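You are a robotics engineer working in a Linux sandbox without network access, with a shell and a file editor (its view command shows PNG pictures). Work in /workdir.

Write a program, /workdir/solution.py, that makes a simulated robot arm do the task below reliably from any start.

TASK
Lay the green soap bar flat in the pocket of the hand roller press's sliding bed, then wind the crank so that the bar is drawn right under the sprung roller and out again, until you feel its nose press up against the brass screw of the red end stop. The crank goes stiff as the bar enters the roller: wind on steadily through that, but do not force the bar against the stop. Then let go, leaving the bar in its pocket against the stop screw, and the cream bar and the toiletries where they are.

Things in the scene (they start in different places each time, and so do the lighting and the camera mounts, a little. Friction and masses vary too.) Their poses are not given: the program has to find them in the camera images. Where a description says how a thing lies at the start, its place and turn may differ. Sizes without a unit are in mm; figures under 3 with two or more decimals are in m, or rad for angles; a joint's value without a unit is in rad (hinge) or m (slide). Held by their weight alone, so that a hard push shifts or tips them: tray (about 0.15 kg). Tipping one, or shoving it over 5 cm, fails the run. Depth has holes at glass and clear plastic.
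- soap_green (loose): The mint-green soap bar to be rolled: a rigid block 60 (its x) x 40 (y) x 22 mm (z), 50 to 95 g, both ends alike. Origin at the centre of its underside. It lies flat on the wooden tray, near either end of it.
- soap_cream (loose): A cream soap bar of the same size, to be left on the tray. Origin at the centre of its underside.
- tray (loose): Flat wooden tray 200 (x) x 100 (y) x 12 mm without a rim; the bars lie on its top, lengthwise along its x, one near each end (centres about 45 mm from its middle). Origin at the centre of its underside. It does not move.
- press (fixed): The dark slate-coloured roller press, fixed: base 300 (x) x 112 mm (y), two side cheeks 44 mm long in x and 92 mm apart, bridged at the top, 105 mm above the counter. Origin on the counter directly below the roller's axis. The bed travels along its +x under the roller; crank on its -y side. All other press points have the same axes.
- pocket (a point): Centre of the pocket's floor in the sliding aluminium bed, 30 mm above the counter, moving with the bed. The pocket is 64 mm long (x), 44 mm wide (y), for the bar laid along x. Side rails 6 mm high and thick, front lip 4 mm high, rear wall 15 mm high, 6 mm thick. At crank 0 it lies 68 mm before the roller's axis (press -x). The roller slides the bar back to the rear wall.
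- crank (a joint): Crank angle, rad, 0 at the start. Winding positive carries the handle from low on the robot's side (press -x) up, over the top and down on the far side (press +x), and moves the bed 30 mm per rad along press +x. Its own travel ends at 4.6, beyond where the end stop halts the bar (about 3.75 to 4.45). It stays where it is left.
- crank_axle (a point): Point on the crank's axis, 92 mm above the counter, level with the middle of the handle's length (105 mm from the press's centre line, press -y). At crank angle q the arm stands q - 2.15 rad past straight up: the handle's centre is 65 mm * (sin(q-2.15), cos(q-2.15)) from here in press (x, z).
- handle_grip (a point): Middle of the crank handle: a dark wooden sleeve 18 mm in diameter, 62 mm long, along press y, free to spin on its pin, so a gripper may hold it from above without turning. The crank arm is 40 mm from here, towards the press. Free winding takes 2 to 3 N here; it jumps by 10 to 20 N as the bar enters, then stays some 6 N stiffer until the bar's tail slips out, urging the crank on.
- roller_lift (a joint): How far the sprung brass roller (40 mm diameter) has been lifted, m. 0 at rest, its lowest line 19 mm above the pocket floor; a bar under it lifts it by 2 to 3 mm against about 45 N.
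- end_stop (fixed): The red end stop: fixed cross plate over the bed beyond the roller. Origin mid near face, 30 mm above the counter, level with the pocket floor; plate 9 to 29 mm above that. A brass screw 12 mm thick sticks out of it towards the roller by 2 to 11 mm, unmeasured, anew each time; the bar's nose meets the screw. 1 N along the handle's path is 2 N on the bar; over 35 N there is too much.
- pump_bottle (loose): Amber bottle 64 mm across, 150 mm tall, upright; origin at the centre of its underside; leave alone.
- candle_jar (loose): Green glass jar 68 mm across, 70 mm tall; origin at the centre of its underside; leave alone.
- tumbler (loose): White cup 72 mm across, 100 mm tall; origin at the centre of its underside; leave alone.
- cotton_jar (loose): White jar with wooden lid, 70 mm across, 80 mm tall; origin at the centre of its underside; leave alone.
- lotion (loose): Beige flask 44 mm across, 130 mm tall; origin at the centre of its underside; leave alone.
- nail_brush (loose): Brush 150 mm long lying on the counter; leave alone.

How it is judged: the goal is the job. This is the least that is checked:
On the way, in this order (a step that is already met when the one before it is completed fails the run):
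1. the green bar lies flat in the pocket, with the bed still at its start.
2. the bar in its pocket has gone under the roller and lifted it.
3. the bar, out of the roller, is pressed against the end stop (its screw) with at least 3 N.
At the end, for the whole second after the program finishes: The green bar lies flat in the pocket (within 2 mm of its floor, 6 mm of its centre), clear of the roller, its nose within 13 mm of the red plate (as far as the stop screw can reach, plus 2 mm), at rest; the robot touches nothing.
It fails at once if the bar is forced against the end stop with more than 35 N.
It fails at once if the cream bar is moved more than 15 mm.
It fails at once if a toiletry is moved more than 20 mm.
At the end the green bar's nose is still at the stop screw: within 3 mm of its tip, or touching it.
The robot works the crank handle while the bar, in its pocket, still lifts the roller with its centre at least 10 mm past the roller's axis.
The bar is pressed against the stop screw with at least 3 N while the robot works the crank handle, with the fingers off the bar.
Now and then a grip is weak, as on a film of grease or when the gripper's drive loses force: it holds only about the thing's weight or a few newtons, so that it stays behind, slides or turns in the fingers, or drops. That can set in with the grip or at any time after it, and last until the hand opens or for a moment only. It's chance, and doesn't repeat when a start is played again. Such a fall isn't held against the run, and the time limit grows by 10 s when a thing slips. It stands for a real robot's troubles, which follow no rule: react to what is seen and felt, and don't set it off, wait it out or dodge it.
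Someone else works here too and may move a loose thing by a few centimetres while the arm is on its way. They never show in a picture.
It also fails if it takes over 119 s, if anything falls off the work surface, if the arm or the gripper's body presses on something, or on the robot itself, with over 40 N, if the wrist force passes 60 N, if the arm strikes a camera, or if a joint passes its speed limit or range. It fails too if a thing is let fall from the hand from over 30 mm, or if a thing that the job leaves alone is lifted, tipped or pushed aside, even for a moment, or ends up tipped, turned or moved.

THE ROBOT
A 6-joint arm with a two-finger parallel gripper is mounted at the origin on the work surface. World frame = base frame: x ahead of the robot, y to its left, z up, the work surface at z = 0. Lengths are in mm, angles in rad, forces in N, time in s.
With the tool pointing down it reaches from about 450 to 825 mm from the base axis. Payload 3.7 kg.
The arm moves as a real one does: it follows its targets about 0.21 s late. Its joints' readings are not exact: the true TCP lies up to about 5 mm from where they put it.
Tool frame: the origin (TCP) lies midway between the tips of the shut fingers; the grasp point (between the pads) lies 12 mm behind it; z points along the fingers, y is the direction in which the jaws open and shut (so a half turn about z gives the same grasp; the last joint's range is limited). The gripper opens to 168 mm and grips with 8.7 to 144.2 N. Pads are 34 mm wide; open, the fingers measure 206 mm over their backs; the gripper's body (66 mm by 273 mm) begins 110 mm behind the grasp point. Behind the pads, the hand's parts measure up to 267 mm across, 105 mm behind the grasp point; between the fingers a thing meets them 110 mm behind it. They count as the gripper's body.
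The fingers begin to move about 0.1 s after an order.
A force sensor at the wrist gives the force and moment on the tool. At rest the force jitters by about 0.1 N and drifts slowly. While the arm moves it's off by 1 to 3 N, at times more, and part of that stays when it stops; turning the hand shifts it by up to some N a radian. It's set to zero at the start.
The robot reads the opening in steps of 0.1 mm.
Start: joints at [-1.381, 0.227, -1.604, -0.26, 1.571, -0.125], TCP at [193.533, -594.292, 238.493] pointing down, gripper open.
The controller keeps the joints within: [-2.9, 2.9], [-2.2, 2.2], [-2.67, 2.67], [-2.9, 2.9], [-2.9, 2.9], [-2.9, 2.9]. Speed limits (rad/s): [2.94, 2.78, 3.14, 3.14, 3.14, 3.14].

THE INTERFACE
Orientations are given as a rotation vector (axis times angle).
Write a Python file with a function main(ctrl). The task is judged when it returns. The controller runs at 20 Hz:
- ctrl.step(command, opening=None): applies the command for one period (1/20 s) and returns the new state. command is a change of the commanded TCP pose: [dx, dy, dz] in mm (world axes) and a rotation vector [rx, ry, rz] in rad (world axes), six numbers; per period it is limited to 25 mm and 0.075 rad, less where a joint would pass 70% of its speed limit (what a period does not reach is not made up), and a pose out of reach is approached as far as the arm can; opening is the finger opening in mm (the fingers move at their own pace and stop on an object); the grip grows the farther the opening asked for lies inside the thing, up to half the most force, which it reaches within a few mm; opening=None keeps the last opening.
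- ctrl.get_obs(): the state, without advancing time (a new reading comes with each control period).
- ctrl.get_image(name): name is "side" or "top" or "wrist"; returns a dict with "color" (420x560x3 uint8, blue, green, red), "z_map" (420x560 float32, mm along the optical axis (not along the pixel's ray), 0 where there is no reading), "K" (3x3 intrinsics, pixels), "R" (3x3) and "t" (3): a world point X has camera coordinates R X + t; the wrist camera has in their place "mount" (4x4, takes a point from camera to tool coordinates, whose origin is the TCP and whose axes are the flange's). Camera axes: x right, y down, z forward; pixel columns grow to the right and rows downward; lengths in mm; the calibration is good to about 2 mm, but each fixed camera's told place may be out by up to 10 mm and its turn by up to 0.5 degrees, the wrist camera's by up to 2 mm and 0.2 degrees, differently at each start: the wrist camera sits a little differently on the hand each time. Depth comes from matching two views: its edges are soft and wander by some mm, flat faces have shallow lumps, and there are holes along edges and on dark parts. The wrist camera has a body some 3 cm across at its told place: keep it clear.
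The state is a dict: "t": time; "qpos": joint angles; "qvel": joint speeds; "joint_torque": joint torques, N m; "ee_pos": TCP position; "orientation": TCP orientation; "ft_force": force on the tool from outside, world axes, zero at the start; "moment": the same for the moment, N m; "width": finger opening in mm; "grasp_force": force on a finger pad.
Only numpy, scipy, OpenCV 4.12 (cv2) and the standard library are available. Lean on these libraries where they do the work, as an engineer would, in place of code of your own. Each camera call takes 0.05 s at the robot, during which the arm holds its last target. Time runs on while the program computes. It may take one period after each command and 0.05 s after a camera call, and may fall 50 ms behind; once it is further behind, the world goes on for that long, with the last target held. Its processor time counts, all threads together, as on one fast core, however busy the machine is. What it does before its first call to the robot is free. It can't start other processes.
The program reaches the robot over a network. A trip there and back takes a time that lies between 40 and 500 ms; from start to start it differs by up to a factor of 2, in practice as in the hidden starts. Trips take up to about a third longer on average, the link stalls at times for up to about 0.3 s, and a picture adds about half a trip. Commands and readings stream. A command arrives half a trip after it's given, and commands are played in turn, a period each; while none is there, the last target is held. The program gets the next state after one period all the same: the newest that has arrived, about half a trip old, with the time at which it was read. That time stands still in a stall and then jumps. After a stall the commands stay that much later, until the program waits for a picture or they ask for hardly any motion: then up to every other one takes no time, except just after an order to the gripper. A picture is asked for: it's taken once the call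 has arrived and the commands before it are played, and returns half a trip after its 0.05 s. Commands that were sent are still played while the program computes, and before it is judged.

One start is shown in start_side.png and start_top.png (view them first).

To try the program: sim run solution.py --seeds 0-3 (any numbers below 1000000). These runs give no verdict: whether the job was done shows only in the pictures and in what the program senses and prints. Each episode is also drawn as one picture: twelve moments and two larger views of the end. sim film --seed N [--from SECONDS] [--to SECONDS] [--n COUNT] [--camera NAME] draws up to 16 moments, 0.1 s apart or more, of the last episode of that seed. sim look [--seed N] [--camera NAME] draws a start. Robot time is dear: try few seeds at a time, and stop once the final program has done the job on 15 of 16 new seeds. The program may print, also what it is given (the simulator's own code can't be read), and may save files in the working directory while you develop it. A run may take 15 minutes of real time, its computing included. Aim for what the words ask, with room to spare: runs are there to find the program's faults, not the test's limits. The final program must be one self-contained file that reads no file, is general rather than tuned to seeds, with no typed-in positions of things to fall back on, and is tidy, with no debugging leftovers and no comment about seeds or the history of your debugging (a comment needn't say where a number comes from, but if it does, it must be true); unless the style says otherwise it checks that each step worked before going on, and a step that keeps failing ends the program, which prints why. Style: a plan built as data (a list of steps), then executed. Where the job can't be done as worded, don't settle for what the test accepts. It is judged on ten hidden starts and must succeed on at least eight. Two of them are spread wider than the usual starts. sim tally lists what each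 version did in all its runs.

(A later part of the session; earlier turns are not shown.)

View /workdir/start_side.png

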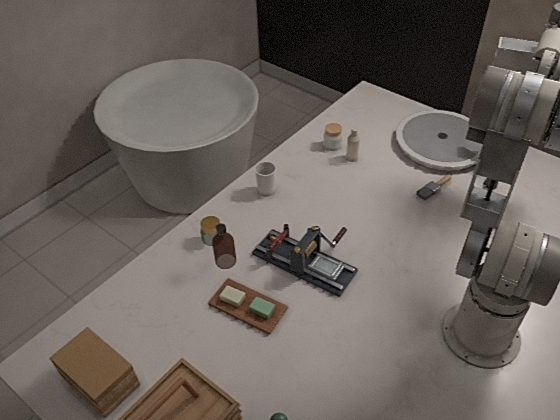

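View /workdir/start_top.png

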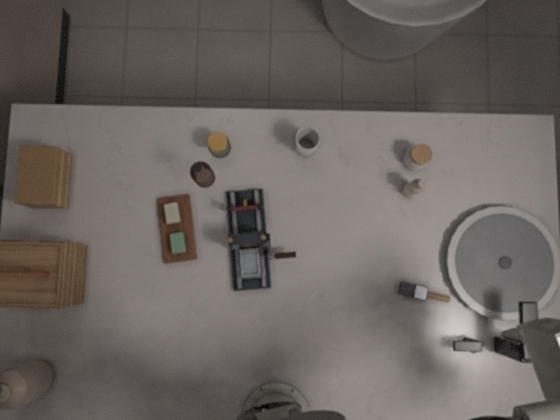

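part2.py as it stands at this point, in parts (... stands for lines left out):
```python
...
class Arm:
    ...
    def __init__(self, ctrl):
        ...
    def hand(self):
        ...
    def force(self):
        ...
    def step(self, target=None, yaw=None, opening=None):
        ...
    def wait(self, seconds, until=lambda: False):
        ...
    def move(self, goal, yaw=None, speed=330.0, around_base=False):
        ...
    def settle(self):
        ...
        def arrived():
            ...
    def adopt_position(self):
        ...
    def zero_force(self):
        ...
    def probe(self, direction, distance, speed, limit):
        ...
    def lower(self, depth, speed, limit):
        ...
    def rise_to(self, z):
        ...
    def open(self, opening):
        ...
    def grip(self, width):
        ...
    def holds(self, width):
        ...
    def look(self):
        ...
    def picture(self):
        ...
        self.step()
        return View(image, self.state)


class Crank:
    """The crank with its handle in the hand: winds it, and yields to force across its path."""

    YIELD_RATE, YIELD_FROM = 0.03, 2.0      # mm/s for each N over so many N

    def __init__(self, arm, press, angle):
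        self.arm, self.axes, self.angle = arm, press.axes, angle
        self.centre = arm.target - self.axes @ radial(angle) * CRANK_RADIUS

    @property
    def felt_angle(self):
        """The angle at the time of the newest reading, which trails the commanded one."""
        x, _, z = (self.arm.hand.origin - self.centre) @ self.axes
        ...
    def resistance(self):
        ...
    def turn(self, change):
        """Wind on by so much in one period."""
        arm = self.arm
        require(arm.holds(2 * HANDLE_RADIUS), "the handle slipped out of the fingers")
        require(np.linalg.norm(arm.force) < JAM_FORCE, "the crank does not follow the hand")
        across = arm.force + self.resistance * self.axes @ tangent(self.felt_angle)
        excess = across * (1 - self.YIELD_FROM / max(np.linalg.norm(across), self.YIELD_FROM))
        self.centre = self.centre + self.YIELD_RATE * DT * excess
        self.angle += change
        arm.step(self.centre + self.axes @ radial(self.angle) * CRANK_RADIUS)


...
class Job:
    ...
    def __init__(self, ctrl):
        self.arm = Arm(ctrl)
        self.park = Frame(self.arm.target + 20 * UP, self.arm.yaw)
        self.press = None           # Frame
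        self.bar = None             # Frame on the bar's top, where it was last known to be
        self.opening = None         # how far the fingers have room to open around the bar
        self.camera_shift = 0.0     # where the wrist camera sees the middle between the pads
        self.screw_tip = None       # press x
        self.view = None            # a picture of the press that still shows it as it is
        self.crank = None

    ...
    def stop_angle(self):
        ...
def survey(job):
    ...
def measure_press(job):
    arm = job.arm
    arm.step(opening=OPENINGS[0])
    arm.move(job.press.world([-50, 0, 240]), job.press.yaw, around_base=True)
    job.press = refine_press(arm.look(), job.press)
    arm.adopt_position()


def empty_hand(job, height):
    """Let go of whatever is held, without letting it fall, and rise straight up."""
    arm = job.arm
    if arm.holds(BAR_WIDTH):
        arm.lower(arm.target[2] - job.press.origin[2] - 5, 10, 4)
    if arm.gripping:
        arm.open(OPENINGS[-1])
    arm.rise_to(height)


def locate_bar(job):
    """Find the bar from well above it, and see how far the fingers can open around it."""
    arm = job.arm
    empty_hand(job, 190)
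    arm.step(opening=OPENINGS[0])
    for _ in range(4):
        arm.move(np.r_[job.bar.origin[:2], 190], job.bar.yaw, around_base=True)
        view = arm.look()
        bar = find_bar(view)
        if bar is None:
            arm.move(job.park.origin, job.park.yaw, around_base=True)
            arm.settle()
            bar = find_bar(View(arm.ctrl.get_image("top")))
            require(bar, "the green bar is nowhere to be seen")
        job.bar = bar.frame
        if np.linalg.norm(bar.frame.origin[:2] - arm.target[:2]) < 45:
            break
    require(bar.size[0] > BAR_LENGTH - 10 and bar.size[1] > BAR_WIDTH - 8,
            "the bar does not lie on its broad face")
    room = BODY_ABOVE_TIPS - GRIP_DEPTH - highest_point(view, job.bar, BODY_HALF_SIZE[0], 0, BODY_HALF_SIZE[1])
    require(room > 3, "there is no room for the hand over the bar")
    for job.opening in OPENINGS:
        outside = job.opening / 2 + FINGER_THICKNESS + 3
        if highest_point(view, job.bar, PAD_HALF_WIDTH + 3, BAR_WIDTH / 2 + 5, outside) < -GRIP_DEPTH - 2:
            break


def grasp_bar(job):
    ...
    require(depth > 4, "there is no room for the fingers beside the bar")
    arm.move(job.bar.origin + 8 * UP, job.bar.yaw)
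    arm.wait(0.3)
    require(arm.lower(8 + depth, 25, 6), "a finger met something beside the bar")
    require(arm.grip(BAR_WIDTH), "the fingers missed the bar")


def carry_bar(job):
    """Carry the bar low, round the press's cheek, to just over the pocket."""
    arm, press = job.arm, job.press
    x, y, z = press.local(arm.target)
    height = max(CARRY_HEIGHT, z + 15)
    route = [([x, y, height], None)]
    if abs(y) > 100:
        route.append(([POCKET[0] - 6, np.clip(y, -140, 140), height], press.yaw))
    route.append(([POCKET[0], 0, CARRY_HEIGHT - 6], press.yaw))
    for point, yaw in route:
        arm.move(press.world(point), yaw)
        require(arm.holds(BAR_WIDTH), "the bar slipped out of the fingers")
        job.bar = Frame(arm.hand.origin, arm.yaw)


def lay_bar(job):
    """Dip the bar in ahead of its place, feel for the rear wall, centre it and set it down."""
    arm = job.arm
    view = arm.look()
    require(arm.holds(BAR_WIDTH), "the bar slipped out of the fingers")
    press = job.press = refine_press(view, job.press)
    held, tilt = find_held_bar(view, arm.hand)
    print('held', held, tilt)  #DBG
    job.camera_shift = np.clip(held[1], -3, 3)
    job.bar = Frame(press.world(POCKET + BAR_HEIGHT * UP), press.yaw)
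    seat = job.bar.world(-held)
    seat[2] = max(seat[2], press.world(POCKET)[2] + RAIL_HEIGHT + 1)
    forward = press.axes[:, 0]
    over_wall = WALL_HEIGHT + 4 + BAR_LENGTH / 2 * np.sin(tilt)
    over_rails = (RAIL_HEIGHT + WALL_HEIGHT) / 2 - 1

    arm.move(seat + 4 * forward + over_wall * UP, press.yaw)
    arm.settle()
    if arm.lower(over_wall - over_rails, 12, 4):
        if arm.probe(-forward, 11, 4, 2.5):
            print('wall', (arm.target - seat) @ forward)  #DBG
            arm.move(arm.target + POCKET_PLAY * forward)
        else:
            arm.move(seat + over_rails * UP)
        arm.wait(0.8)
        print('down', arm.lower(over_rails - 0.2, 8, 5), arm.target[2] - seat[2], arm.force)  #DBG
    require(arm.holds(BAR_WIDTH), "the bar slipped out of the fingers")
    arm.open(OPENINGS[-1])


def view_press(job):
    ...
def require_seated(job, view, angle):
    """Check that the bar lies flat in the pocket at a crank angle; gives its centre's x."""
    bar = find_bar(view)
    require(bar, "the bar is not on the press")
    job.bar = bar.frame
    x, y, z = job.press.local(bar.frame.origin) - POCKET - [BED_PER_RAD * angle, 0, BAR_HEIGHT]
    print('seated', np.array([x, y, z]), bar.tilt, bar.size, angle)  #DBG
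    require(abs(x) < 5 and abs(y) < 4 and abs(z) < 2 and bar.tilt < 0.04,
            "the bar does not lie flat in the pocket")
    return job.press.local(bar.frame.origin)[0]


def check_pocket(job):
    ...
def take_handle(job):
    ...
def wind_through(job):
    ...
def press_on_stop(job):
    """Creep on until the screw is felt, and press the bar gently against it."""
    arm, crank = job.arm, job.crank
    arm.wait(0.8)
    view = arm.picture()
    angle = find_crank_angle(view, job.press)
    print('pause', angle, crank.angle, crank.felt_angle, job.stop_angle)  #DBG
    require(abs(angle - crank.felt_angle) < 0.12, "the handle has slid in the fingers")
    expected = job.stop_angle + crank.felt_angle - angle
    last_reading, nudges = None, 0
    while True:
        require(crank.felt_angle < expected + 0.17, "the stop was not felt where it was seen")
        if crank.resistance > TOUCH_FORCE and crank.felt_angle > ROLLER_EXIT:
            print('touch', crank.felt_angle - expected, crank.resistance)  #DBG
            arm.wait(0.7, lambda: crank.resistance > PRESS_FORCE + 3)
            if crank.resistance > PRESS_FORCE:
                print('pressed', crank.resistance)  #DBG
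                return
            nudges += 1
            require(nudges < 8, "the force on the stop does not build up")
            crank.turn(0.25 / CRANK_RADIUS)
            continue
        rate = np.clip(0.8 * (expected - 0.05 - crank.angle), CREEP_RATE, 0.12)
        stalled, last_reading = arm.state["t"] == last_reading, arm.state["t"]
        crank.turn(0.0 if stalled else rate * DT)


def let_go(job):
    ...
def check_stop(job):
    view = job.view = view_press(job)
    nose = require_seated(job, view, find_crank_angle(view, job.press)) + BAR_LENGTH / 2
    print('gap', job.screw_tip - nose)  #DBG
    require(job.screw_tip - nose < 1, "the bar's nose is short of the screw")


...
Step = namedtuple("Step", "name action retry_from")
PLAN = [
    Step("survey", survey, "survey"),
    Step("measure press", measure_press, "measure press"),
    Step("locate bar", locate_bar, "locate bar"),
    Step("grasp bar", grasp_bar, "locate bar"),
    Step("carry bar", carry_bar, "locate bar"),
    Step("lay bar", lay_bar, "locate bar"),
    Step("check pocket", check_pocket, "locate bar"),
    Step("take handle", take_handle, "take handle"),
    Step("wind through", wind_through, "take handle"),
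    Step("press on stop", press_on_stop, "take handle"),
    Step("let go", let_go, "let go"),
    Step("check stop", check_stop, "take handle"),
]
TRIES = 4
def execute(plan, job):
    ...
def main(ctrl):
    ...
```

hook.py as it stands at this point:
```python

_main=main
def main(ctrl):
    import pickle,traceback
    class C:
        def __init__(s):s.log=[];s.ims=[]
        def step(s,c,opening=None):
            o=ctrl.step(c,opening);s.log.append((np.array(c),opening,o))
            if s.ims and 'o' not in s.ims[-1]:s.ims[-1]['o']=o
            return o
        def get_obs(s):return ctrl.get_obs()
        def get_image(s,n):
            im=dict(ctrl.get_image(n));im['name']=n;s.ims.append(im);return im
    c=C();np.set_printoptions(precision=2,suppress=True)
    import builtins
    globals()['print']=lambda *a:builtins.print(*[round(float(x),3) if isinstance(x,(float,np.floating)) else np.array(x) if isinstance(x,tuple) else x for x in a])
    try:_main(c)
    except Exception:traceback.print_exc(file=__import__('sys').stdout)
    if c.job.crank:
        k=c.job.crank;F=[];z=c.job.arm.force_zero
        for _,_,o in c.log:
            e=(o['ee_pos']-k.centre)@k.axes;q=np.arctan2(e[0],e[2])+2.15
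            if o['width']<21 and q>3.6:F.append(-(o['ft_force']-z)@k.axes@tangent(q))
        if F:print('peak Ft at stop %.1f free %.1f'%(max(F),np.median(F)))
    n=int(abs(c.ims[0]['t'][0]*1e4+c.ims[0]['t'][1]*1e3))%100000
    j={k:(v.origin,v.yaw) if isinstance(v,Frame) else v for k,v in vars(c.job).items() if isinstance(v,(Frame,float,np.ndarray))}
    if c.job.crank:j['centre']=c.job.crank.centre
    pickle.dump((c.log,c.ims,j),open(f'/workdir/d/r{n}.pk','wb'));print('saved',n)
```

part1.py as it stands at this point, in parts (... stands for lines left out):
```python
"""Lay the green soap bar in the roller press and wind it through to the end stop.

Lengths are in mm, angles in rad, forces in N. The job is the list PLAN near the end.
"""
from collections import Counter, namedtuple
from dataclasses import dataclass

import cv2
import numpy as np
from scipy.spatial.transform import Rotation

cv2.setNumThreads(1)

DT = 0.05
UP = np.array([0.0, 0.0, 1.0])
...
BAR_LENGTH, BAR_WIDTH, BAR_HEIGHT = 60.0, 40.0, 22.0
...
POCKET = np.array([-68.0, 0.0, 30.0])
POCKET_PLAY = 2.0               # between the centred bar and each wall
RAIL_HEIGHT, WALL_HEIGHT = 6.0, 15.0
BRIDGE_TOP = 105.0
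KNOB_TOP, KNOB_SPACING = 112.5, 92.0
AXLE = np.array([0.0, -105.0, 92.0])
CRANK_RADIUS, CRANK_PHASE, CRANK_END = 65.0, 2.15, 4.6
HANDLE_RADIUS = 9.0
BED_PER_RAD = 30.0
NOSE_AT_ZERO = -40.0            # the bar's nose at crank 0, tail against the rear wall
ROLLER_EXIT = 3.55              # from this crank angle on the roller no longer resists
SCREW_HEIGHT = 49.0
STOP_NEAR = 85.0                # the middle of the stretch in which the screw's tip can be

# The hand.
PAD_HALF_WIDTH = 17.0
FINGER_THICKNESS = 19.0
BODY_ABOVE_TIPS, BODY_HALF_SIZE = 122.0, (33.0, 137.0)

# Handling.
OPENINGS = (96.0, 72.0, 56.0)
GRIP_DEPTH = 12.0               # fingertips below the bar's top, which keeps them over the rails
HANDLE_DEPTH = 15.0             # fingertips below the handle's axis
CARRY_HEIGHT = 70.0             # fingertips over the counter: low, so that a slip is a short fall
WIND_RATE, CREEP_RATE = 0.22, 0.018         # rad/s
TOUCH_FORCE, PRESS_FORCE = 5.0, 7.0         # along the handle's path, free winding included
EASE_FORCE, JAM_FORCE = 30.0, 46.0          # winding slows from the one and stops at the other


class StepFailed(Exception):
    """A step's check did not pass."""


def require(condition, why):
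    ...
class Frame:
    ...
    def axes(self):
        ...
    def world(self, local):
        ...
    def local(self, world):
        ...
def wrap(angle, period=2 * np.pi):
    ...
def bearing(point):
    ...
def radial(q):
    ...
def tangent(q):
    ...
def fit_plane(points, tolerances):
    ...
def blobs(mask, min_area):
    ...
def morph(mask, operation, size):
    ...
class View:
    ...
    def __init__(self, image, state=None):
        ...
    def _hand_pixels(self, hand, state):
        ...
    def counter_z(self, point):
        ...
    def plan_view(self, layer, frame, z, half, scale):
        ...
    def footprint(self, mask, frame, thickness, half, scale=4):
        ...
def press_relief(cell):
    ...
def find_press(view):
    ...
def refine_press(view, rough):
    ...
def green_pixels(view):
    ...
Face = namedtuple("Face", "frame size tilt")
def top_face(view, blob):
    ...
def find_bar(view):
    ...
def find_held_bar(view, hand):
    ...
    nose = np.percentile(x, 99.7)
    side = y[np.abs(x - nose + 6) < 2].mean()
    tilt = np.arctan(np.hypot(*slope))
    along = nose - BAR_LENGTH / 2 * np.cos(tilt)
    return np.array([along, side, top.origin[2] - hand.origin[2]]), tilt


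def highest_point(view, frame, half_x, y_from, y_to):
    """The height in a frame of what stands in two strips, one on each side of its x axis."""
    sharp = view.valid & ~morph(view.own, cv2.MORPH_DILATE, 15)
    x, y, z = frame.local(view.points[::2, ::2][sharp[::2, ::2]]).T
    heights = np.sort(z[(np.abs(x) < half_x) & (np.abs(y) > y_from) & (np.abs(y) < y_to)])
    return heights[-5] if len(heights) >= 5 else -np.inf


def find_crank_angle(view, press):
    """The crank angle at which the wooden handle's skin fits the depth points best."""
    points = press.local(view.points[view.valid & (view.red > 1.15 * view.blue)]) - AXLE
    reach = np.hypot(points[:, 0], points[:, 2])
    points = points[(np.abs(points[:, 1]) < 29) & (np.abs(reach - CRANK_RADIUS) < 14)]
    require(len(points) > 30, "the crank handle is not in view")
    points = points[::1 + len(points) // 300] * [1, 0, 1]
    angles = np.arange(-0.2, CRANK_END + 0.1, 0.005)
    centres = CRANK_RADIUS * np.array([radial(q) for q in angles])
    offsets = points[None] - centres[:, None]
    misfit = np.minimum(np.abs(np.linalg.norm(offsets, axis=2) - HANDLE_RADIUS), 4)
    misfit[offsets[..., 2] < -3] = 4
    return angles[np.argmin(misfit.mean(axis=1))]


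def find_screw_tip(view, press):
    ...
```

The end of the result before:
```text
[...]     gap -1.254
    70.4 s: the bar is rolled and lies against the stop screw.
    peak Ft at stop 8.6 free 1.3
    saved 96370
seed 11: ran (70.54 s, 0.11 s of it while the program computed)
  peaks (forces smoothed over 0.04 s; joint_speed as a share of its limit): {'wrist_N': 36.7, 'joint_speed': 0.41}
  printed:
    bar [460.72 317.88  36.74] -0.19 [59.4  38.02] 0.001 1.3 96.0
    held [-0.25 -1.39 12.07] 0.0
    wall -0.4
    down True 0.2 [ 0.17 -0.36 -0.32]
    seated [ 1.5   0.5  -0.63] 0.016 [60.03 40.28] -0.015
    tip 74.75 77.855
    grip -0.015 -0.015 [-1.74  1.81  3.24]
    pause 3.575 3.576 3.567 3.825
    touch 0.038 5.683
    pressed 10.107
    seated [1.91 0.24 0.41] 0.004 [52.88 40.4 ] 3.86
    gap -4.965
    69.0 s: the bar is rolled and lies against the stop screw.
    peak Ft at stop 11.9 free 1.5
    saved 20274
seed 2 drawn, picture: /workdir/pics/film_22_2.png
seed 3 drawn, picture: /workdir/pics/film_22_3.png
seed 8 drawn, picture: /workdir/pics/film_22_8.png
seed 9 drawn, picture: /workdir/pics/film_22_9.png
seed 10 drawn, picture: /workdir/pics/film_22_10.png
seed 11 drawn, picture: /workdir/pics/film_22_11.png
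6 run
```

```bash
cd /workdir; cat > a6.py <<'E'
import pickle,sys
from part1 import *
np.set_printoptions(precision=0,suppress=True,linewidth=250,formatter={'float':lambda x:'%5.0f'%x})
g=np.arange(0.1,4.0,.15);print('     ',' '.join('%5.2f'%x for x in g))
for n in sys.argv[1:]:
    log,ims,j=pickle.load(open(f'd/r{n}.pk','rb'));A=Frame(*j['press']).axes;R=[];c0=None
    for c,_,o in log:
        if o['width']>30:f0=o['ft_force']
        if o['width']<19:
            e=(o['ee_pos']-j['centre'])@A;q=np.arctan2(e[0],e[2])+2.15;f=(o['ft_force']-f0)@A
            if c0 is None:c0=o['ee_pos']-A@radial(-.015)*65
            R.append((q,-f@tangent(q),f@radial(q),f[1],10*(np.linalg.norm(((o['ee_pos']-c0)@A)[::2])-65)))
    R=np.array(R);print(n)
    for k,nm in((1,'Ft  '),(2,'Fr  '),(3,'Fy  '),(4,'dr10')):print(nm,np.array([R[np.argmin(abs(R[:,0]-x)),k] for x in g]))
E
python3 a6.py 6677 45397 32254 46834 96370 20274 27002 25433 36470
```

```text
       0.10  0.25  0.40  0.55  0.70  0.85  1.00  1.15  1.30  1.45  1.60  1.75  1.90  2.05  2.20  2.35  2.50  2.65  2.80  2.95  3.10  3.25  3.40  3.55  3.70  3.85
6677
Ft   [    4     4     4     4     4     4     4    18    13     9     9     9     9     9     9     9     8     9     8     8     8     8     3    -2     2     2]
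Fr   [    1     2    -2    -2    -3    -2    -2   -21     1    -6    -6    -6    -7    -7    -8    -8    -7    -8    -9   -10   -11   -12   -11   -13   -17   -16]
Fy   [    0    -0    -2    -3    -1    -1     1    -4     5     5     5     5     5     5     5     5     5     5     5     5     6     6     5     6     7     5]
dr10 [   -0    -1    -1    -1    -2    -2    -2     2    -3    -2    -2    -1    -1    -1    -1    -1    -1    -0    -0     0     1     2     2     3     4     5]
45397
Ft   [    4     4     4     4     4     4     7    16    12     9     9     9     9     9     9     9     8     9     8     8     7     8     4    -1     1     2]
Fr   [   -4    -5   -10   -12   -14   -14   -16   -16    14    10     5     3     1    -1    -2    -2    -2    -3    -4    -4    -5    -6    -5    -7    -8     3]
Fy   [   -0    -0    -3    -4    -2    -3    -4    -5    11    12    11    10     9     9     9     9     8     8     8     8     8     7     6     6     7    -5]
dr10 [   -2    -2    -3    -3    -3    -4    -3    -3    -9    -8    -7    -6    -5    -5    -4    -3    -2    -1    -0     1     2     3     4     5     6     6]
32254
Ft   [    4     4     4     4     4     4     4    18    13    10    10     9     9     9     9     9     9     8     8     8     8     8     4    -2     2     2]
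Fr   [    3     6     4     1    -0    -2    -6   -25     5    -3    -6    -6    -7    -6    -7    -7    -7    -7    -8    -9   -10   -12   -11   -13   -16   -17]
Fy   [    0    -1    -2    -4    -2    -2    -1    -6     4     4     4     4     5     5     5     5     5     5     5     5     5     5     5     5     5     4]
dr10 [   -1    -2    -2    -2    -2    -2    -1     4    -2    -1    -0     0     0     0     0     1     0     1     1     1     1     2     2     3     4     4]
46834
Ft   [    4     4     4     4     4     4     5    19    13    10    10     9     9     9     9     9     8     8     8     8     8     7     4    -1     2     2]
Fr   [   -1    -2    -4   -10   -12   -13   -13   -18     7     2    -0    -1    -2    -3    -4    -5    -6    -6    -6    -7    -8    -9    -8    -8   -11   -12]
Fy   [   -0    -1    -1    -4    -3    -2    -3    -5     8     8     7     8     8     8     8     8     8     7     7     7     7     7     6     5     7     4]
dr10 [   -0    -1    -2    -1    -1    -2    -2     0    -5    -5    -4    -4    -3    -3    -2    -2    -1    -1    -1    -0     1     1     2     3     4     5]
96370
Ft   [    3     4     4     4     4     4     7    16    12     9     9     9     9     8     8     8     8     8     7     8     7     7     3    -2     2     1]
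Fr   [   -2    -4   -10   -11   -13   -15   -17   -17    17    11     4     1    -0    -2    -3    -2    -2    -3    -4    -5    -6    -7    -6    -8   -11   -10]
Fy   [    1     1    -2    -3    -2    -1    -3    -4     9     8     6     6     6     6     6     6     6     6     6     6     5     5     5     5     6     3]
dr10 [   -0    -1    -1    -1    -1    -1    -0     1    -6    -6    -4    -3    -3    -3    -2    -2    -2    -1    -1    -0     0     1     2     3     4     5]
20274
Ft   [    4     4     4     4     4     4     6    16    12     9     9     8     8     8     8     8     8     8     7     7     7     7     3    -3     1     1]
Fr   [   -0    -1    -7    -8   -10   -11   -11   -18    14    15     4    -0    -1    -2    -3    -2    -3    -4    -5    -5    -6    -7    -6    -8    -9     5]
Fy   [    0     0    -2    -2    -1     0    -2    -3     5     8     6     5     5     5     5     5     5     5     5     6     5     5     4     5     4    -1]
dr10 [   -1    -1    -1    -1    -1    -1    -1     1    -5    -5    -3    -2    -2    -2    -2    -2    -1    -1    -0     0     1     1     2     3     4     2]
27002
Ft   [    4     4     4     4     4     4     4    19    13     8     8     8     8     8     8     8     8     7     7     7     6     6     2     2     2     1]
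Fr   [   -2    -4    -6   -11   -10    -8     8    -1    10    -7   -11    -2    -4    -6    -7    -6    -5    -6    -7    -8    -8    -8    -8   -12   -10     5]
Fy   [    0    -0    -1    -1    -0     1     3     1     5     3     1     3     2     2     2     2     2     2     2     2     2     2     1     2     1    -2]
dr10 [   -0    -1    -1    -1    -2    -2    -5    -3    -6    -3    -2    -4    -3    -2    -2    -2    -2    -1    -0     0     1     2     2     4     5     3]
25433
Ft   [    4     4     4     3     3     3     4    20    13     9     9     9     9     8     8     8     8     8     8     8     7     7     3    -2     2     1]
Fr   [   -4    -5    -6   -11   -10    -6     8    -2    12    -8    -8    -4    -4    -6    -6    -6    -6    -6    -6    -8    -8    -9    -7    -9    -9     5]
Fy   [    1     0    -0    -0     1     2     2     0     1     2     1     1     1     1     2     1     2     1     2     1     2     1     1     1     0    -1]
dr10 [   -1    -4    -6    -8   -10   -13   -17   -16   -20   -17   -17   -17   -17   -15   -14   -12   -10    -7    -5    -2     1     4     7    10    13    12]
36470
Ft   [    4     4     4     4     4     4     6    18    12     9     9     9     9     9     9     8     8     8     8     8     7     7     4    -2     2     2]
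Fr   [    3     6     5     6     7     9    10     6    19     6    -5    -7    -7    -7    -5    -6    -6    -7    -7    -8    -9   -10   -11   -12   -15   -16]
Fy   [   -2    -2    -2    -2    -1    -0     1    -1     2     2     2     2     2     2     1     2     2     2     2     2     2     2     2     2     2     0]
dr10 [   -0    -1    -2    -2    -2    -2    -2    -1    -4    -2     0     1     1     1     0     0     0     0     1     1     1     1     2     2     4     4]
```

```bash
cd /workdir; python3 - <<'E'
s=open('part2.py').read()
s=s.replace('''# mm/s for each N over so many N
''','''# mm/s for each N over so many N
    # The arm flexes outwards as the bar enters the roller: (crank angles, mm to aim inwards).
    FLEX = (0.85, 1.05, 1.18, 1.32), (0.0, 0.7, 0.7, 0.0)
''')
s=s.replace('''        arm.step(self.centre + self.axes @ radial(self.angle) * CRANK_RADIUS)
''','''        radius = CRANK_RADIUS - np.interp(self.angle, *self.FLEX)
        arm.step(self.centre + self.axes @ radial(self.angle) * radius)
''')
s=s.replace("""; gives its centre's x.\"\"\"""",'."""').replace("    return job.press.local(bar.frame.origin)[0]\n","").replace("abs(x) < 5 and","abs(x) < 6 and")
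s=s.replace('''    nose = require_seated(job, view, find_crank_angle(view, job.press)) + BAR_LENGTH / 2
    print('gap', job.screw_tip - nose)  #DBG
    require(job.screw_tip - nose < 1,''','''    angle = find_crank_angle(view, job.press)
    require_seated(job, view, angle)
    print('gap', (job.stop_angle - angle) * BED_PER_RAD)  #DBG
    require((job.stop_angle - angle) * BED_PER_RAD < 1.5,''')
open('part2.py','w').write(s)
E
cat part1.py part2.py hook.py > dev.py; sim run dev.py --seeds 12-17 | tee o.txt; python3 a6.py $(grep saved o.txt | awk '{print $2}') | grep -v -e Fy -e dr10
```

```text
seed 12: ran (69.69 s)
  peaks (forces smoothed over 0.04 s; joint_speed as a share of its limit): {'wrist_N': 31.98, 'joint_speed': 0.41}
  printed:
    bar [605.7  286.49  39.68] -0.13 [59.24 38.45] 0.004 1.1 96.0
    held [-0.5  -0.38 12.05] 0.007
    wall -0.277
    down True 0.2 [-0.16 -0.11 -0.05]
    seated [ 1.54 -0.33 -0.19] 0.006 [60.16 39.38] -0.015
    tip 75.5 78.411
    grip -0.015 -0.02 [ 1.81 -0.81 -0.37]
    pause 3.61 3.601 3.594 3.85
    touch 0.096 5.086
    pressed 9.272
    seated [ 0.07 -0.29  0.19] 0.006 [54.38 39.24] 3.945
    gap -2.85
    68.2 s: the bar is rolled and lies against the stop screw.
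    peak Ft at stop 9.4 free 1.5
    saved 20643
seed 13: ran (67.79 s, 0.11 s of it while the program computed)
  peaks (forces smoothed over 0.04 s; joint_speed as a share of its limit): {'wrist_N': 27.55, 'joint_speed': 0.4}
  printed:
    bar [485.83 267.94  38.08] -0.22 [59.56 38.36] 0.003 0.6 96.0
    held [-0.5  -1.8  12.07] 0.004
    wall -0.638
    down True 0.2 [-0.06  0.16  0.05]
    seated [ 1.95  0.18 -0.65] 0.011 [60.26 39.47] -0.025
    tip 74.75 75.77
    grip -0.025 -0.02 [-7.08  4.04  9.94]
    pause 3.595 3.575 3.566 3.825
    touch 0.031 5.016
    pressed 9.404
    seated [1.66 0.36 0.26] 0.002 [51.41 40.31] 3.86
    gap -1.05
    66.3 s: the bar is rolled and lies against the stop screw.
    peak Ft at stop 9.6 free 1.6
    saved 8018
seed 14: ran (73.7 s, 0.17 s of it while the program computed)
  peaks (forces smoothed over 0.04 s; joint_speed as a share of its limit): {'wrist_N': 20.68, 'joint_speed': 0.38}
  printed:
    bar [493.81 375.42  38.13] 0.24 [59.42 39.29] 0.003 0.6 96.0
    held [-0.5  -0.88 12.05] 0.005
    wall -0.368
    down True 0.2 [-0.01 -0.21 -0.36]
    seated [ 1.64  0.13 -0.34] 0.007 [60.79 39.06] -0.015
    tip 83.5 85.443
    grip -0.015 -0.01 [ 2.14  0.9  -0.31]
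    pause 3.85 3.868 3.837 4.117
    touch 0.038 5.861
    pressed 8.613
    seated [-2.79  0.37  0.16] 0.012 [60.5  39.71] 4.165
    gap -1.45
    72.1 s: the bar is rolled and lies against the stop screw.
    peak Ft at stop 8.8 free 1.5
    saved 79409
seed 15: ran (72.98 s, 0.12 s of it while the program computed)
  peaks (forces smoothed over 0.04 s; joint_speed as a share of its limit): {'wrist_N': 22.99, 'joint_speed': 0.4}
  printed:
    bar [472.5  370.69  39.56] 0.15 [58.41 38.41] 0.002 1.7 96.0
    held [-0.75  1.18 12.04] 0.004
    wall -0.261
    down True 0.2 [ 0.23  0.04 -0.22]
    seated [ 1.24  0.01 -0.28] 0.006 [59.52 39.24] -0.01
    tip 82.25 85.952
    grip -0.01 -0.015 [ 1.8   0.28 -0.26]
    pause 3.83 3.827 3.807 4.075
    touch 0.064 5.875
    pressed 8.842
    seated [-2.69 -0.8   0.22] 0.004 [60.75 39.66] 4.14
    gap -1.95
    71.5 s: the bar is rolled and lies against the stop screw.
    peak Ft at stop 9.0 free 1.5
    saved 41970
seed 16: ran (69.69 s, 0.09 s of it while the program computed)
  peaks (forces smoothed over 0.04 s; joint_speed as a share of its limit): {'wrist_N': 21.44, 'joint_speed': 0.4}
  printed:
    bar [432.47 248.54  38.42] -0.15 [57.65 38.09] 0.002 1.2 96.0
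    held [ 0.   -0.38 12.02] 0.004
    wall -0.267
    down True 0.2 [-0.07  0.16 -0.05]
    seated [ 1.25  0.71 -0.39] 0.009 [59.84 38.53] -0.02
    tip 87.25 88.676
    grip -0.02 -0.02 [-1.2   0.29  1.28]
    pause 3.985 3.992 3.96 4.242
    touch 0.039 5.725
    pressed 8.394
    seated [-2.58  0.16  0.26] 0.011 [58.77 40.31] 4.28
    gap -1.15
    68.1 s: the bar is rolled and lies against the stop screw.
    peak Ft at stop 8.4 free 1.4
    saved 56044
seed 17: ran (70.8 s, 0.14 s of it while the program computed)
  peaks (forces smoothed over 0.04 s; joint_speed as a share of its limit): {'wrist_N': 20.89, 'joint_speed': 0.4}
  printed:
    bar [442.21 212.24  37.89] -0.11 [59.91 38.77] 0.002 1.4 96.0
    held [-0.5  -0.61 12.12] 0.004
    wall -0.436
    down True 0.2 [0.18 0.23 0.24]
    seated [ 1.22 -0.29 -0.61] 0.005 [59.25 39.73] -0.02
    tip 77.25 79.907
    grip -0.02 -0.01 [ 2.22  0.28 -1.16]
    pause 3.655 3.659 3.65 3.908
    touch 0.038 5.292
    pressed 9.741
    seated [0.1  0.1  0.24] 0.007 [54.77 40.75] 3.95
    gap -1.25
    69.2 s: the bar is rolled and lies against the stop screw.
    peak Ft at stop 9.9 free 1.5
    saved 93402
seed 12 drawn, picture: /workdir/pics/film_28_12.png
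seed 13 drawn, picture: /workdir/pics/film_28_13.png
seed 14 drawn, picture: /workdir/pics/film_28_14.png
seed 15 drawn, picture: /workdir/pics/film_28_15.png
seed 16 drawn, picture: /workdir/pics/film_28_16.png
seed 17 drawn, picture: /workdir/pics/film_28_17.png
6 run
       0.10  0.25  0.40  0.55  0.70  0.85  1.00  1.15  1.30  1.45  1.60  1.75  1.90  2.05  2.20  2.35  2.50  2.65  2.80  2.95  3.10  3.25  3.40  3.55  3.70  3.85
20643
Ft   [    4     4     4     4     4     4     5    18    12     8     9     8     8     8     7     7     7     7     7     7     6     7     3    -3     2     1]
Fr   [   -4    -5   -13   -14   -16   -18   -10   -12     6     2    -2    -3    -4    -4    -5    -5    -5    -5    -6    -6    -8    -8    -7    -9   -11     5]
8018
Ft   [    4     4     4     4     4     4     4    19    14     9     9     9     9     9     8     8     8     8     8     8     8     8     4    -3     2     9]
Fr   [    2     4     2    -2    -3    -5     0    -1    -2   -26   -13    -5    -6    -6    -7    -7    -7    -7    -8    -9   -10   -11   -11   -12   -12     1]
79409
Ft   [    4     3     4     4     4     4     5    17    12     8     8     8     8     8     8     8     8     7     7     7     7     6     2    -3     2     2]
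Fr   [   -3    -5    -6   -11   -13   -12    -0     1     2    -5    -4    -2    -2    -3    -3    -4    -5    -6    -5    -5    -6    -7    -6    -6   -10   -10]
41970
Ft   [    4     4     4     4     4     4     4    18    13    10    10     9     9     9     8     9     8     8     8     8     8     8     4    -2     2     2]
Fr   [   -4    -6    -9   -14   -15   -16    -7     5     3    -9    -4    -5    -5    -6    -7    -7    -6    -6    -8    -9   -10   -10   -10   -12   -16   -14]
56044
Ft   [    4     4     4     4     4     4     5    19    13     9     9     9     9     9     9     8     8     8     7     8     8     7     3    -2     2     2]
Fr   [   -1    -3    -5   -12   -14   -16    -7     5     1    -8    -4    -5    -6    -6    -7    -7    -8    -7    -8    -9   -10   -11   -10   -10   -16   -17]
93402
Ft   [    4     4     4     4     4     4     8    17    11     8     8     8     8     8     8     8     7     7     7     7     6     6     3    -3     2     2]
Fr   [   -2    -3    -8   -12   -13   -12     4     3     9     2     2     2     1     0    -1    -2    -2    -2    -3    -3    -4    -5    -4    -3    -9    -1]
```

```bash
cd /workdir; python3 - <<'E'
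s=open('part2.py').read()
s=s.replace('''    last_reading, nudges = None, 0
''','''    latest = min(max(expected, crank.felt_angle) + 0.2, CRANK_END - 0.03)
    last_reading, nudges = None, 0
''').replace("crank.felt_angle < expected + 0.17","crank.felt_angle < latest")
s=s.replace('''< 45:
            break
''','''< 45:
            break
    else:
        raise StepFailed("the bar is never under the hand")
''')
open('part2.py','w').write(s)
h=open('hook.py').read()
def mk(name,code):
    x=h.replace("            o=ctrl.step(c,opening)","            opening=inject(s,opening)\n            o=ctrl.step(c,opening)")
    open(name,'w').write(open('part1.py').read()+s+"\ndone=set()\ndef inject(s,opening):\n    if not hasattr(s,'job') or not s.job.press:return opening\n    j=s.job;a=j.arm;P=j.press.local(a.target)\n"+code+"    return opening\n"+x)
def ev(k,cond,op):return f"    if '{k}' not in done and {cond}:\n        done.add('{k}');print('INJECT {k}',a.state['t']);return {op}\n"
def rest(k,cond,op):return f"    if '{k}' in done and '{k}r' not in done and {cond}:\n        done.add('{k}r');return {op}\n"
mk('fA.py',ev('drop',"a.holds(40) and P[1]<60",46)+rest('drop',"a.state['width']>44",28)+ev('h1',"j.crank and j.crank.angle>0.3",18.4))
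mk('fB.py',ev('drop',"a.holds(40) and P[1]<139",46)+rest('drop',"a.state['width']>44",28)+ev('h2',"j.crank and j.crank.angle>j.stop_angle-.1",18.4))
mk('fC.py',ev('drop',"a.holds(40) and P[1]<8",46)+rest('drop',"a.state['width']>44",28)+ev('h3',"j.crank and j.crank.angle>0.95",18.4))
E
sim run fA.py --seeds 18; sim run fB.py --seeds 19; sim run fC.py --seeds 20
```

```text
seed 18: ran (112.1 s, 0.18 s of it while the program computed)
  peaks (forces smoothed over 0.04 s; joint_speed as a share of its limit): {'wrist_N': 21.06, 'joint_speed': 0.41}
  printed:
    bar [458.13 189.9   38.62] -0.2 [59.42 38.83] 0.003 1.1 96.0
    INJECT drop 15.025
    16.8 s: 'lay bar' failed: the bar slipped out of the fingers
    bar [456.74  96.82  26.38] 0.1 [59.86 38.51] 0.006 1.2 56.0
    held [-1.   -1.03  6.99] 0.005
    wall -0.653
    down True 0.2 [-0.09 -0.21 -0.17]
    seated [ 1.11 -0.53 -0.38] 0.012 [60.17 39.38] -0.015
    tip 85.0 87.952
    grip -0.015 -0.02 [ 2.21 -0.51 -1.44]
    INJECT h1 47.225
    pause 0.325 3.919 3.919 4.167
    65.4 s: 'press on stop' failed: the handle has slid in the fingers
    grip 0.33 0.33 [ 2.58 -1.1  -1.63]
    pause 3.915 3.919 3.897 4.167
    touch 0.086 5.639
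    pressed 9.587
    seated [-2.96 -0.12  0.26] 0.006 [59.78 37.7 ] 4.255
    gap -2.65
    110.5 s: the bar is rolled and lies against the stop screw.
    peak Ft at stop 9.6 free 1.7
    saved 83758
seed 18 drawn, picture: /workdir/pics/film_29_18.png
1 run
seed 19: stopped at 27.99 s: the force at the wrist passed 60 N (27.99 s, 0.05 s of it while the program computed)
  peaks (forces smoothed over 0.04 s; joint_speed as a share of its limit): {'wrist_N': 60.52, 'joint_speed': 0.45}
  printed:
    bar [396.66 197.79  36.83] 0.1 [59.01 38.41] 0.005 0.8 96.0
    INJECT drop 15.3
    16.1 s: 'carry bar' failed: the bar slipped out of the fingers
    bar [504.05 111.35  25.12] 0.36 [60.13 39.22] 0.006 0.9 56.0
seed 19 drawn, picture: /workdir/pics/film_30_19.png
1 run
seed 20: ran (93.95 s, 0.25 s of it while the program computed)
  peaks (forces smoothed over 0.04 s; joint_speed as a share of its limit): {'wrist_N': 51.85, 'joint_speed': 0.4}
  printed:
    bar [459.21 408.53  39.1 ] 0.46 [59.48 38.24] 0.004 1.1 96.0
    INJECT drop 16.6
    18.0 s: 'lay bar' failed: the bar slipped out of the fingers
    bar [539.69   7.51  56.75] -0.02 [59.83 39.65] 0.006 0.8 72.0
    held [ 0.   -0.57 11.99] 0.002
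    wall -0.404
    down True 0.2 [-0.01  0.09 -0.04]
    seated [ 0.73 -0.5  -0.14] 0.002 [60.5 39. ] -0.005
    tip 78.5 79.966
    grip -0.005 -0.01 [1.42 1.33 0.51]
    INJECT h3 50.808
    53.0 s: 'wind through' failed: the crank does not follow the hand
    grip 0.99 0.985 [ 2.49  0.41 -1.42]
    pause 3.7 3.7 3.682 3.95
    touch 0.063 5.505
    pressed 9.118
    seated [-1.11 -0.14  0.38] 0.005 [57.5 38.5] 4.02
    gap -2.1
    92.4 s: the bar is rolled and lies against the stop screw.
    peak Ft at stop 9.2 free 1.7
    saved 99243
seed 20 drawn, picture: /workdir/pics/film_31_20.png
1 run
```

```bash
cd /workdir; sim film --seed 19 --from 22 --to 28 --n 12 --camera wrist; sim film --seed 19 --from 26 --to 28 --n 6 --camera side
```

View /workdir/pics/film_30_19.png

```text
picture: /workdir/pics/part_0_19.png
picture: /workdir/pics/part_1_19.png
```

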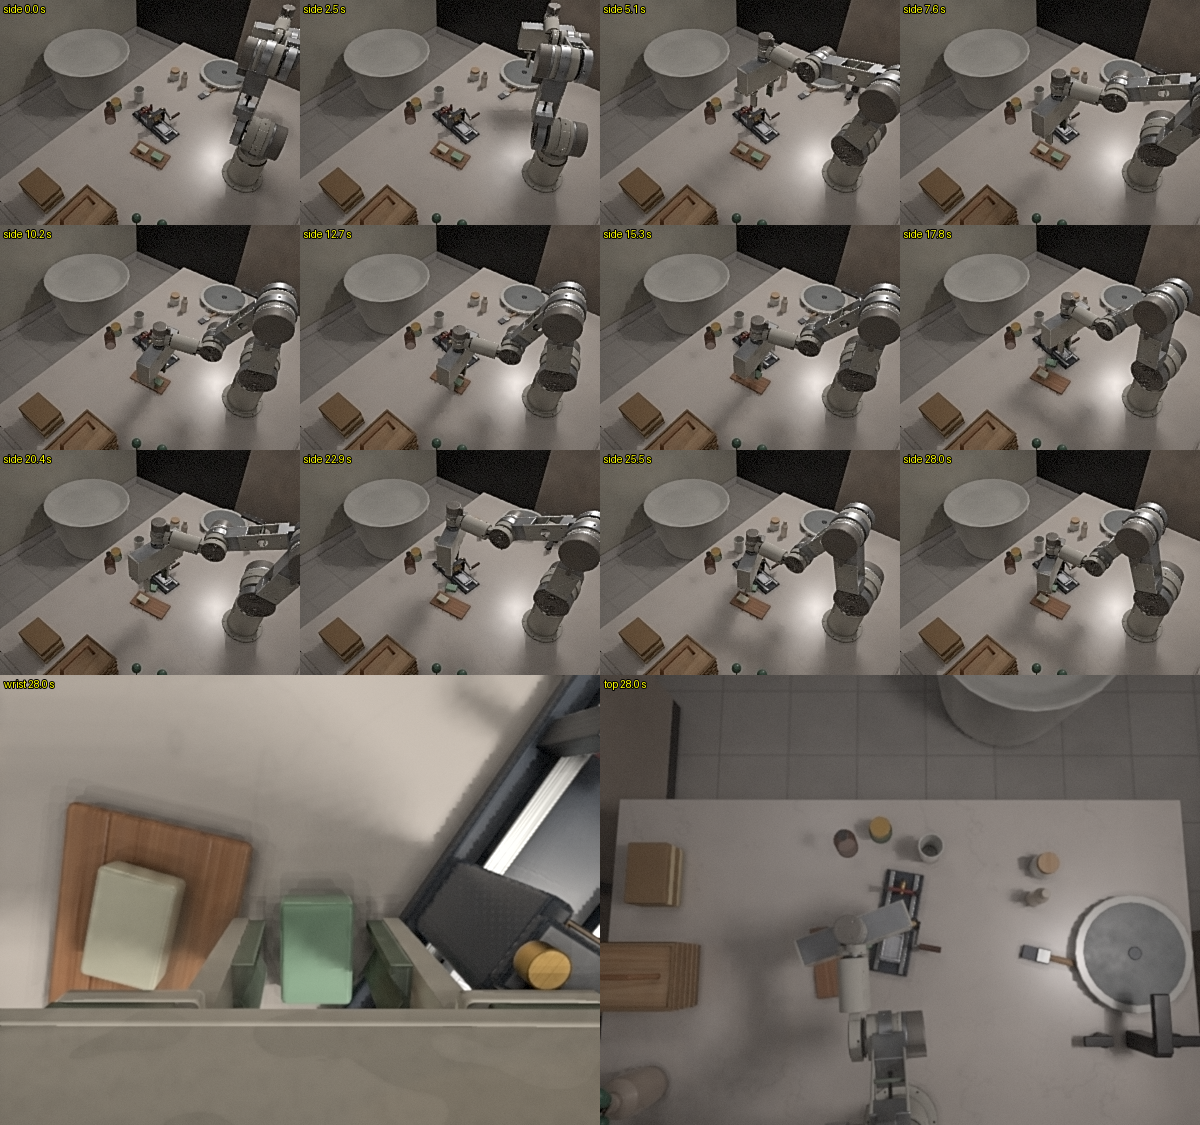

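```bash
cd /workdir; python3 - <<'E'
s=open('part1.py').read()
a=s.index("def highest_point");b=s.index("def find_crank_angle")
s=s[:a]+'''# How to take the bar: shift along it, finger opening, fingertip depth below its top.
Grasp = namedtuple("Grasp", "shift opening depth")


def choose_grasp(view, bar):
    """The deepest, then the widest and most central grasp for which the hand has room."""
    sharp = view.valid & ~morph(view.own, cv2.MORPH_DILATE, 15)
    x, y, z = bar.local(view.points[sharp]).T
    near = (np.abs(x) < 50) & (np.abs(y) > BAR_WIDTH / 2 + 5) & (z > -GRIP_DEPTH - 3)
    x, y, z = x[near], np.abs(y[near]), z[near]

    def room(shift, half_x, half_y, above_tips):
        heights = np.sort(z[(np.abs(x - shift) < half_x + 3) & (y < half_y + 3)])
        return above_tips - heights[-8] - 2 if len(heights) >= 8 else np.inf

    grasps = []
    for shift, opening in product((0.0, -8.0, 8.0), (WIDE, 72.0, NARROW, 50.0)):
        parts = [(PAD_HALF_WIDTH, opening / 2 + FINGER_THICKNESS, 0.0),
                 (BODY_HALF_SIZE[0], opening / 2 + SLIDE_REACH, SLIDE_ABOVE_TIPS),
                 (*BODY_HALF_SIZE, BODY_ABOVE_TIPS)]
        depth = min(GRIP_DEPTH, *(room(shift, *part) for part in parts))
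        grasps.append(Grasp(shift, opening, depth))
    best = max(grasps, key=lambda grasp: grasp.depth // 2)
    require(best.depth >= 4, "there is no room for the hand around the bar")
    return best


'''+s[b:]
s=s.replace("OPENINGS = (96.0, 72.0, 56.0)\n","WIDE, NARROW = 96.0, 56.0       # finger openings\n").replace("from dataclasses import dataclass\n","from dataclasses import dataclass\nfrom itertools import product\n")
s=s.replace("BODY_ABOVE_TIPS, BODY","SLIDE_ABOVE_TIPS, SLIDE_REACH = 68.0, 52.0      # the slides that carry the fingers\nBODY_ABOVE_TIPS, BODY")
s=s.replace("EASE_FORCE, JAM_FORCE = 30.0, 46.0          # winding slows from the one and stops at the other","EASE_FORCE, JAM_FORCE = 27.0, 40.0          # winding slows from the one, ends at the other\nFIRM_GRIP = 25.0")
open('part1.py','w').write(s)
s=open('part2.py').read()
s=s.replace("OPENINGS[0]","WIDE").replace("OPENINGS[-1]","NARROW")
a=s.index("    room = BODY_ABOVE");b=s.index("def carry_bar")
s=s[:a]+'''    job.grasp = choose_grasp(view, job.bar)


def grasp_bar(job):
    """Hover just over the bar, see that it is still there, and take it."""
    arm, grasp = job.arm, job.grasp
    arm.step(opening=grasp.opening)
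    arm.move(job.bar.world([grasp.shift, 0, 12]), job.bar.yaw)
    bar = find_bar(arm.look())
    require(bar, "the bar is not under the hand")
    moved = np.linalg.norm(bar.frame.origin - job.bar.origin)
    job.bar = bar.frame
    print('bar', bar.frame.origin, bar.frame.yaw, bar.size, bar.tilt, moved, *grasp)  #DBG
    require(moved < 6, "the bar has been moved")
    arm.move(job.bar.world([grasp.shift, 0, 6]), job.bar.yaw)
    arm.wait(0.3)
    speed = 25 if grasp == Grasp(0.0, WIDE, GRIP_DEPTH) else 5
    require(arm.lower(6 + grasp.depth, speed, 5), "a finger met something beside the bar")
    require(arm.grip(BAR_WIDTH), "the fingers missed the bar")


'''+s[b:]
s=s.replace("        self.opening = None         # how far the fingers have room to open around the bar\n","        self.grasp = None\n")
s=s.replace("and see how far the fingers can open around it","and choose how to take it")
s=s.replace("arm.lower(over_wall - over_rails, 12, 4)","arm.lower(over_wall - over_rails, 10 if tilt < 0.05 else 5, 4)").replace("arm.lower(over_rails - 0.2, 8, 5)","arm.lower(over_rails - 0.2, 5, 4)").replace("- 5, 10, 4)","- 5, 6, 4)")
s=s.replace('''        require(np.linalg.norm(arm.force) < JAM''','''        require(arm.state["grasp_force"] > FIRM_GRIP, "the grip on the handle has gone weak")
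        require(np.linalg.norm(arm.force) < JAM''')
open('part2.py','w').write(s)
E
cat > mkf.py <<'E'
h=open('hook.py').read()
def mk(name,code):
    x=h.replace("            o=ctrl.step(c,opening)","            opening=inject(s,opening)\n            o=ctrl.step(c,opening)\n            if 'grease' in done and 'gr2' not in done:\n                if not s.job.arm.gripping:done.add('gr2')\n                o=dict(o,grasp_force=72.)")
    open(name,'w').write(open('part1.py').read()+open('part2.py').read()+"\ndone=set()\ndef inject(s,opening):\n    if not hasattr(s,'job') or not s.job.press:return opening\n    j=s.job;a=j.arm;P=j.press.local(a.target)\n"+code+"    return opening\n"+x)
def ev(k,cond,op):return f"    if '{k}' not in done and {cond}:\n        done.add('{k}');print('INJECT {k}',a.state['t']);return {op}\n"
def rest(k,cond,op):return f"    if '{k}' in done and '{k}r' not in done and {cond}:\n        done.add('{k}r');return {op}\n"
mk('fB.py',ev('drop',"a.holds(40) and P[1]<139",46)+rest('drop',"a.state['width']>44",28)+ev('grease',"j.crank and j.crank.angle>j.stop_angle-.1",18.4))
mk('fC.py',ev('drop',"a.holds(40) and P[1]<25",46)+rest('drop',"a.state['width']>44",28)+ev('grease',"j.crank and j.crank.angle>0.95",18.4))
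E
python3 mkf.py; sim run fB.py --seeds 19; sim run fC.py --seeds 21
```

```text
seed 19: ran (37.76 s, 0.05 s of it while the program computed)
  peaks (forces smoothed over 0.04 s; joint_speed as a share of its limit): {'wrist_N': 3.59, 'joint_speed': 0.41}
  printed:
    bar [396.66 197.79  36.83] 0.1 [59.01 38.41] 0.005 0.75 0.0 96.0 12.0
    15.3 s: 'carry bar' failed: the bar slipped out of the fingers
    bar [396.28 197.45  36.87] 0.105 [59.36 38.6 ] 0.005 1.15 0.0 96.0 12.0
    INJECT drop 26.15
    26.9 s: 'carry bar' failed: the bar slipped out of the fingers
    33.1 s: 'locate bar' failed: there is no room for the hand around the bar
    34.5 s: 'locate bar' failed: there is no room for the hand around the bar
    35.2 s: 'locate bar' failed: there is no room for the hand around the bar
    35.9 s: 'locate bar' failed: there is no room for the hand around the bar
    Giving up: 'locate bar' failed 4 times.
    saved 18648
seed 19 drawn, picture: /workdir/pics/film_32_19.png
1 run
seed 21: ran (91.36 s, 0.18 s of it while the program computed)
  peaks (forces smoothed over 0.04 s; joint_speed as a share of its limit): {'wrist_N': 52.2, 'joint_speed': 0.4}
  printed:
    bar [558.16 315.64  38.84] 0.152 [59.11 38.08] 0.001 0.784 0.0 96.0 12.0
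    INJECT drop 15.417
    16.8 s: 'lay bar' failed: the bar slipped out of the fingers
    bar [530.28 -22.66  66.61] -0.204 [62.05 39.71] 0.15 1.057 0.0 96.0 12.0
    held [ 1.59 -0.9  11.7 ] 0.152
    wall 2.982
    down False 3.518 [-1.62  0.13  8.04]
    seated [ 4.69 -0.64 -0.36] 0.009 [60.4  40.32] -0.02
    tip 78.75 81.761
    grip -0.02 -0.025 [ 2.26  0.15 -1.15]
    INJECT grease 49.358
    51.5 s: 'wind through' failed: the crank does not follow the hand
    grip 0.99 0.965 [ 7.99 -2.01 -4.62]
    pause 3.72 3.711 3.691 3.958
    touch 0.046 5.35
    pressed 8.478
    seated [-0.23  0.08  0.52] 0.006 [57.07 39.31] 4.01
    gap -1.55
    89.8 s: the bar is rolled and lies against the stop screw.
    saved 11041
seed 21 drawn, picture: /workdir/pics/film_33_21.png
1 run
```

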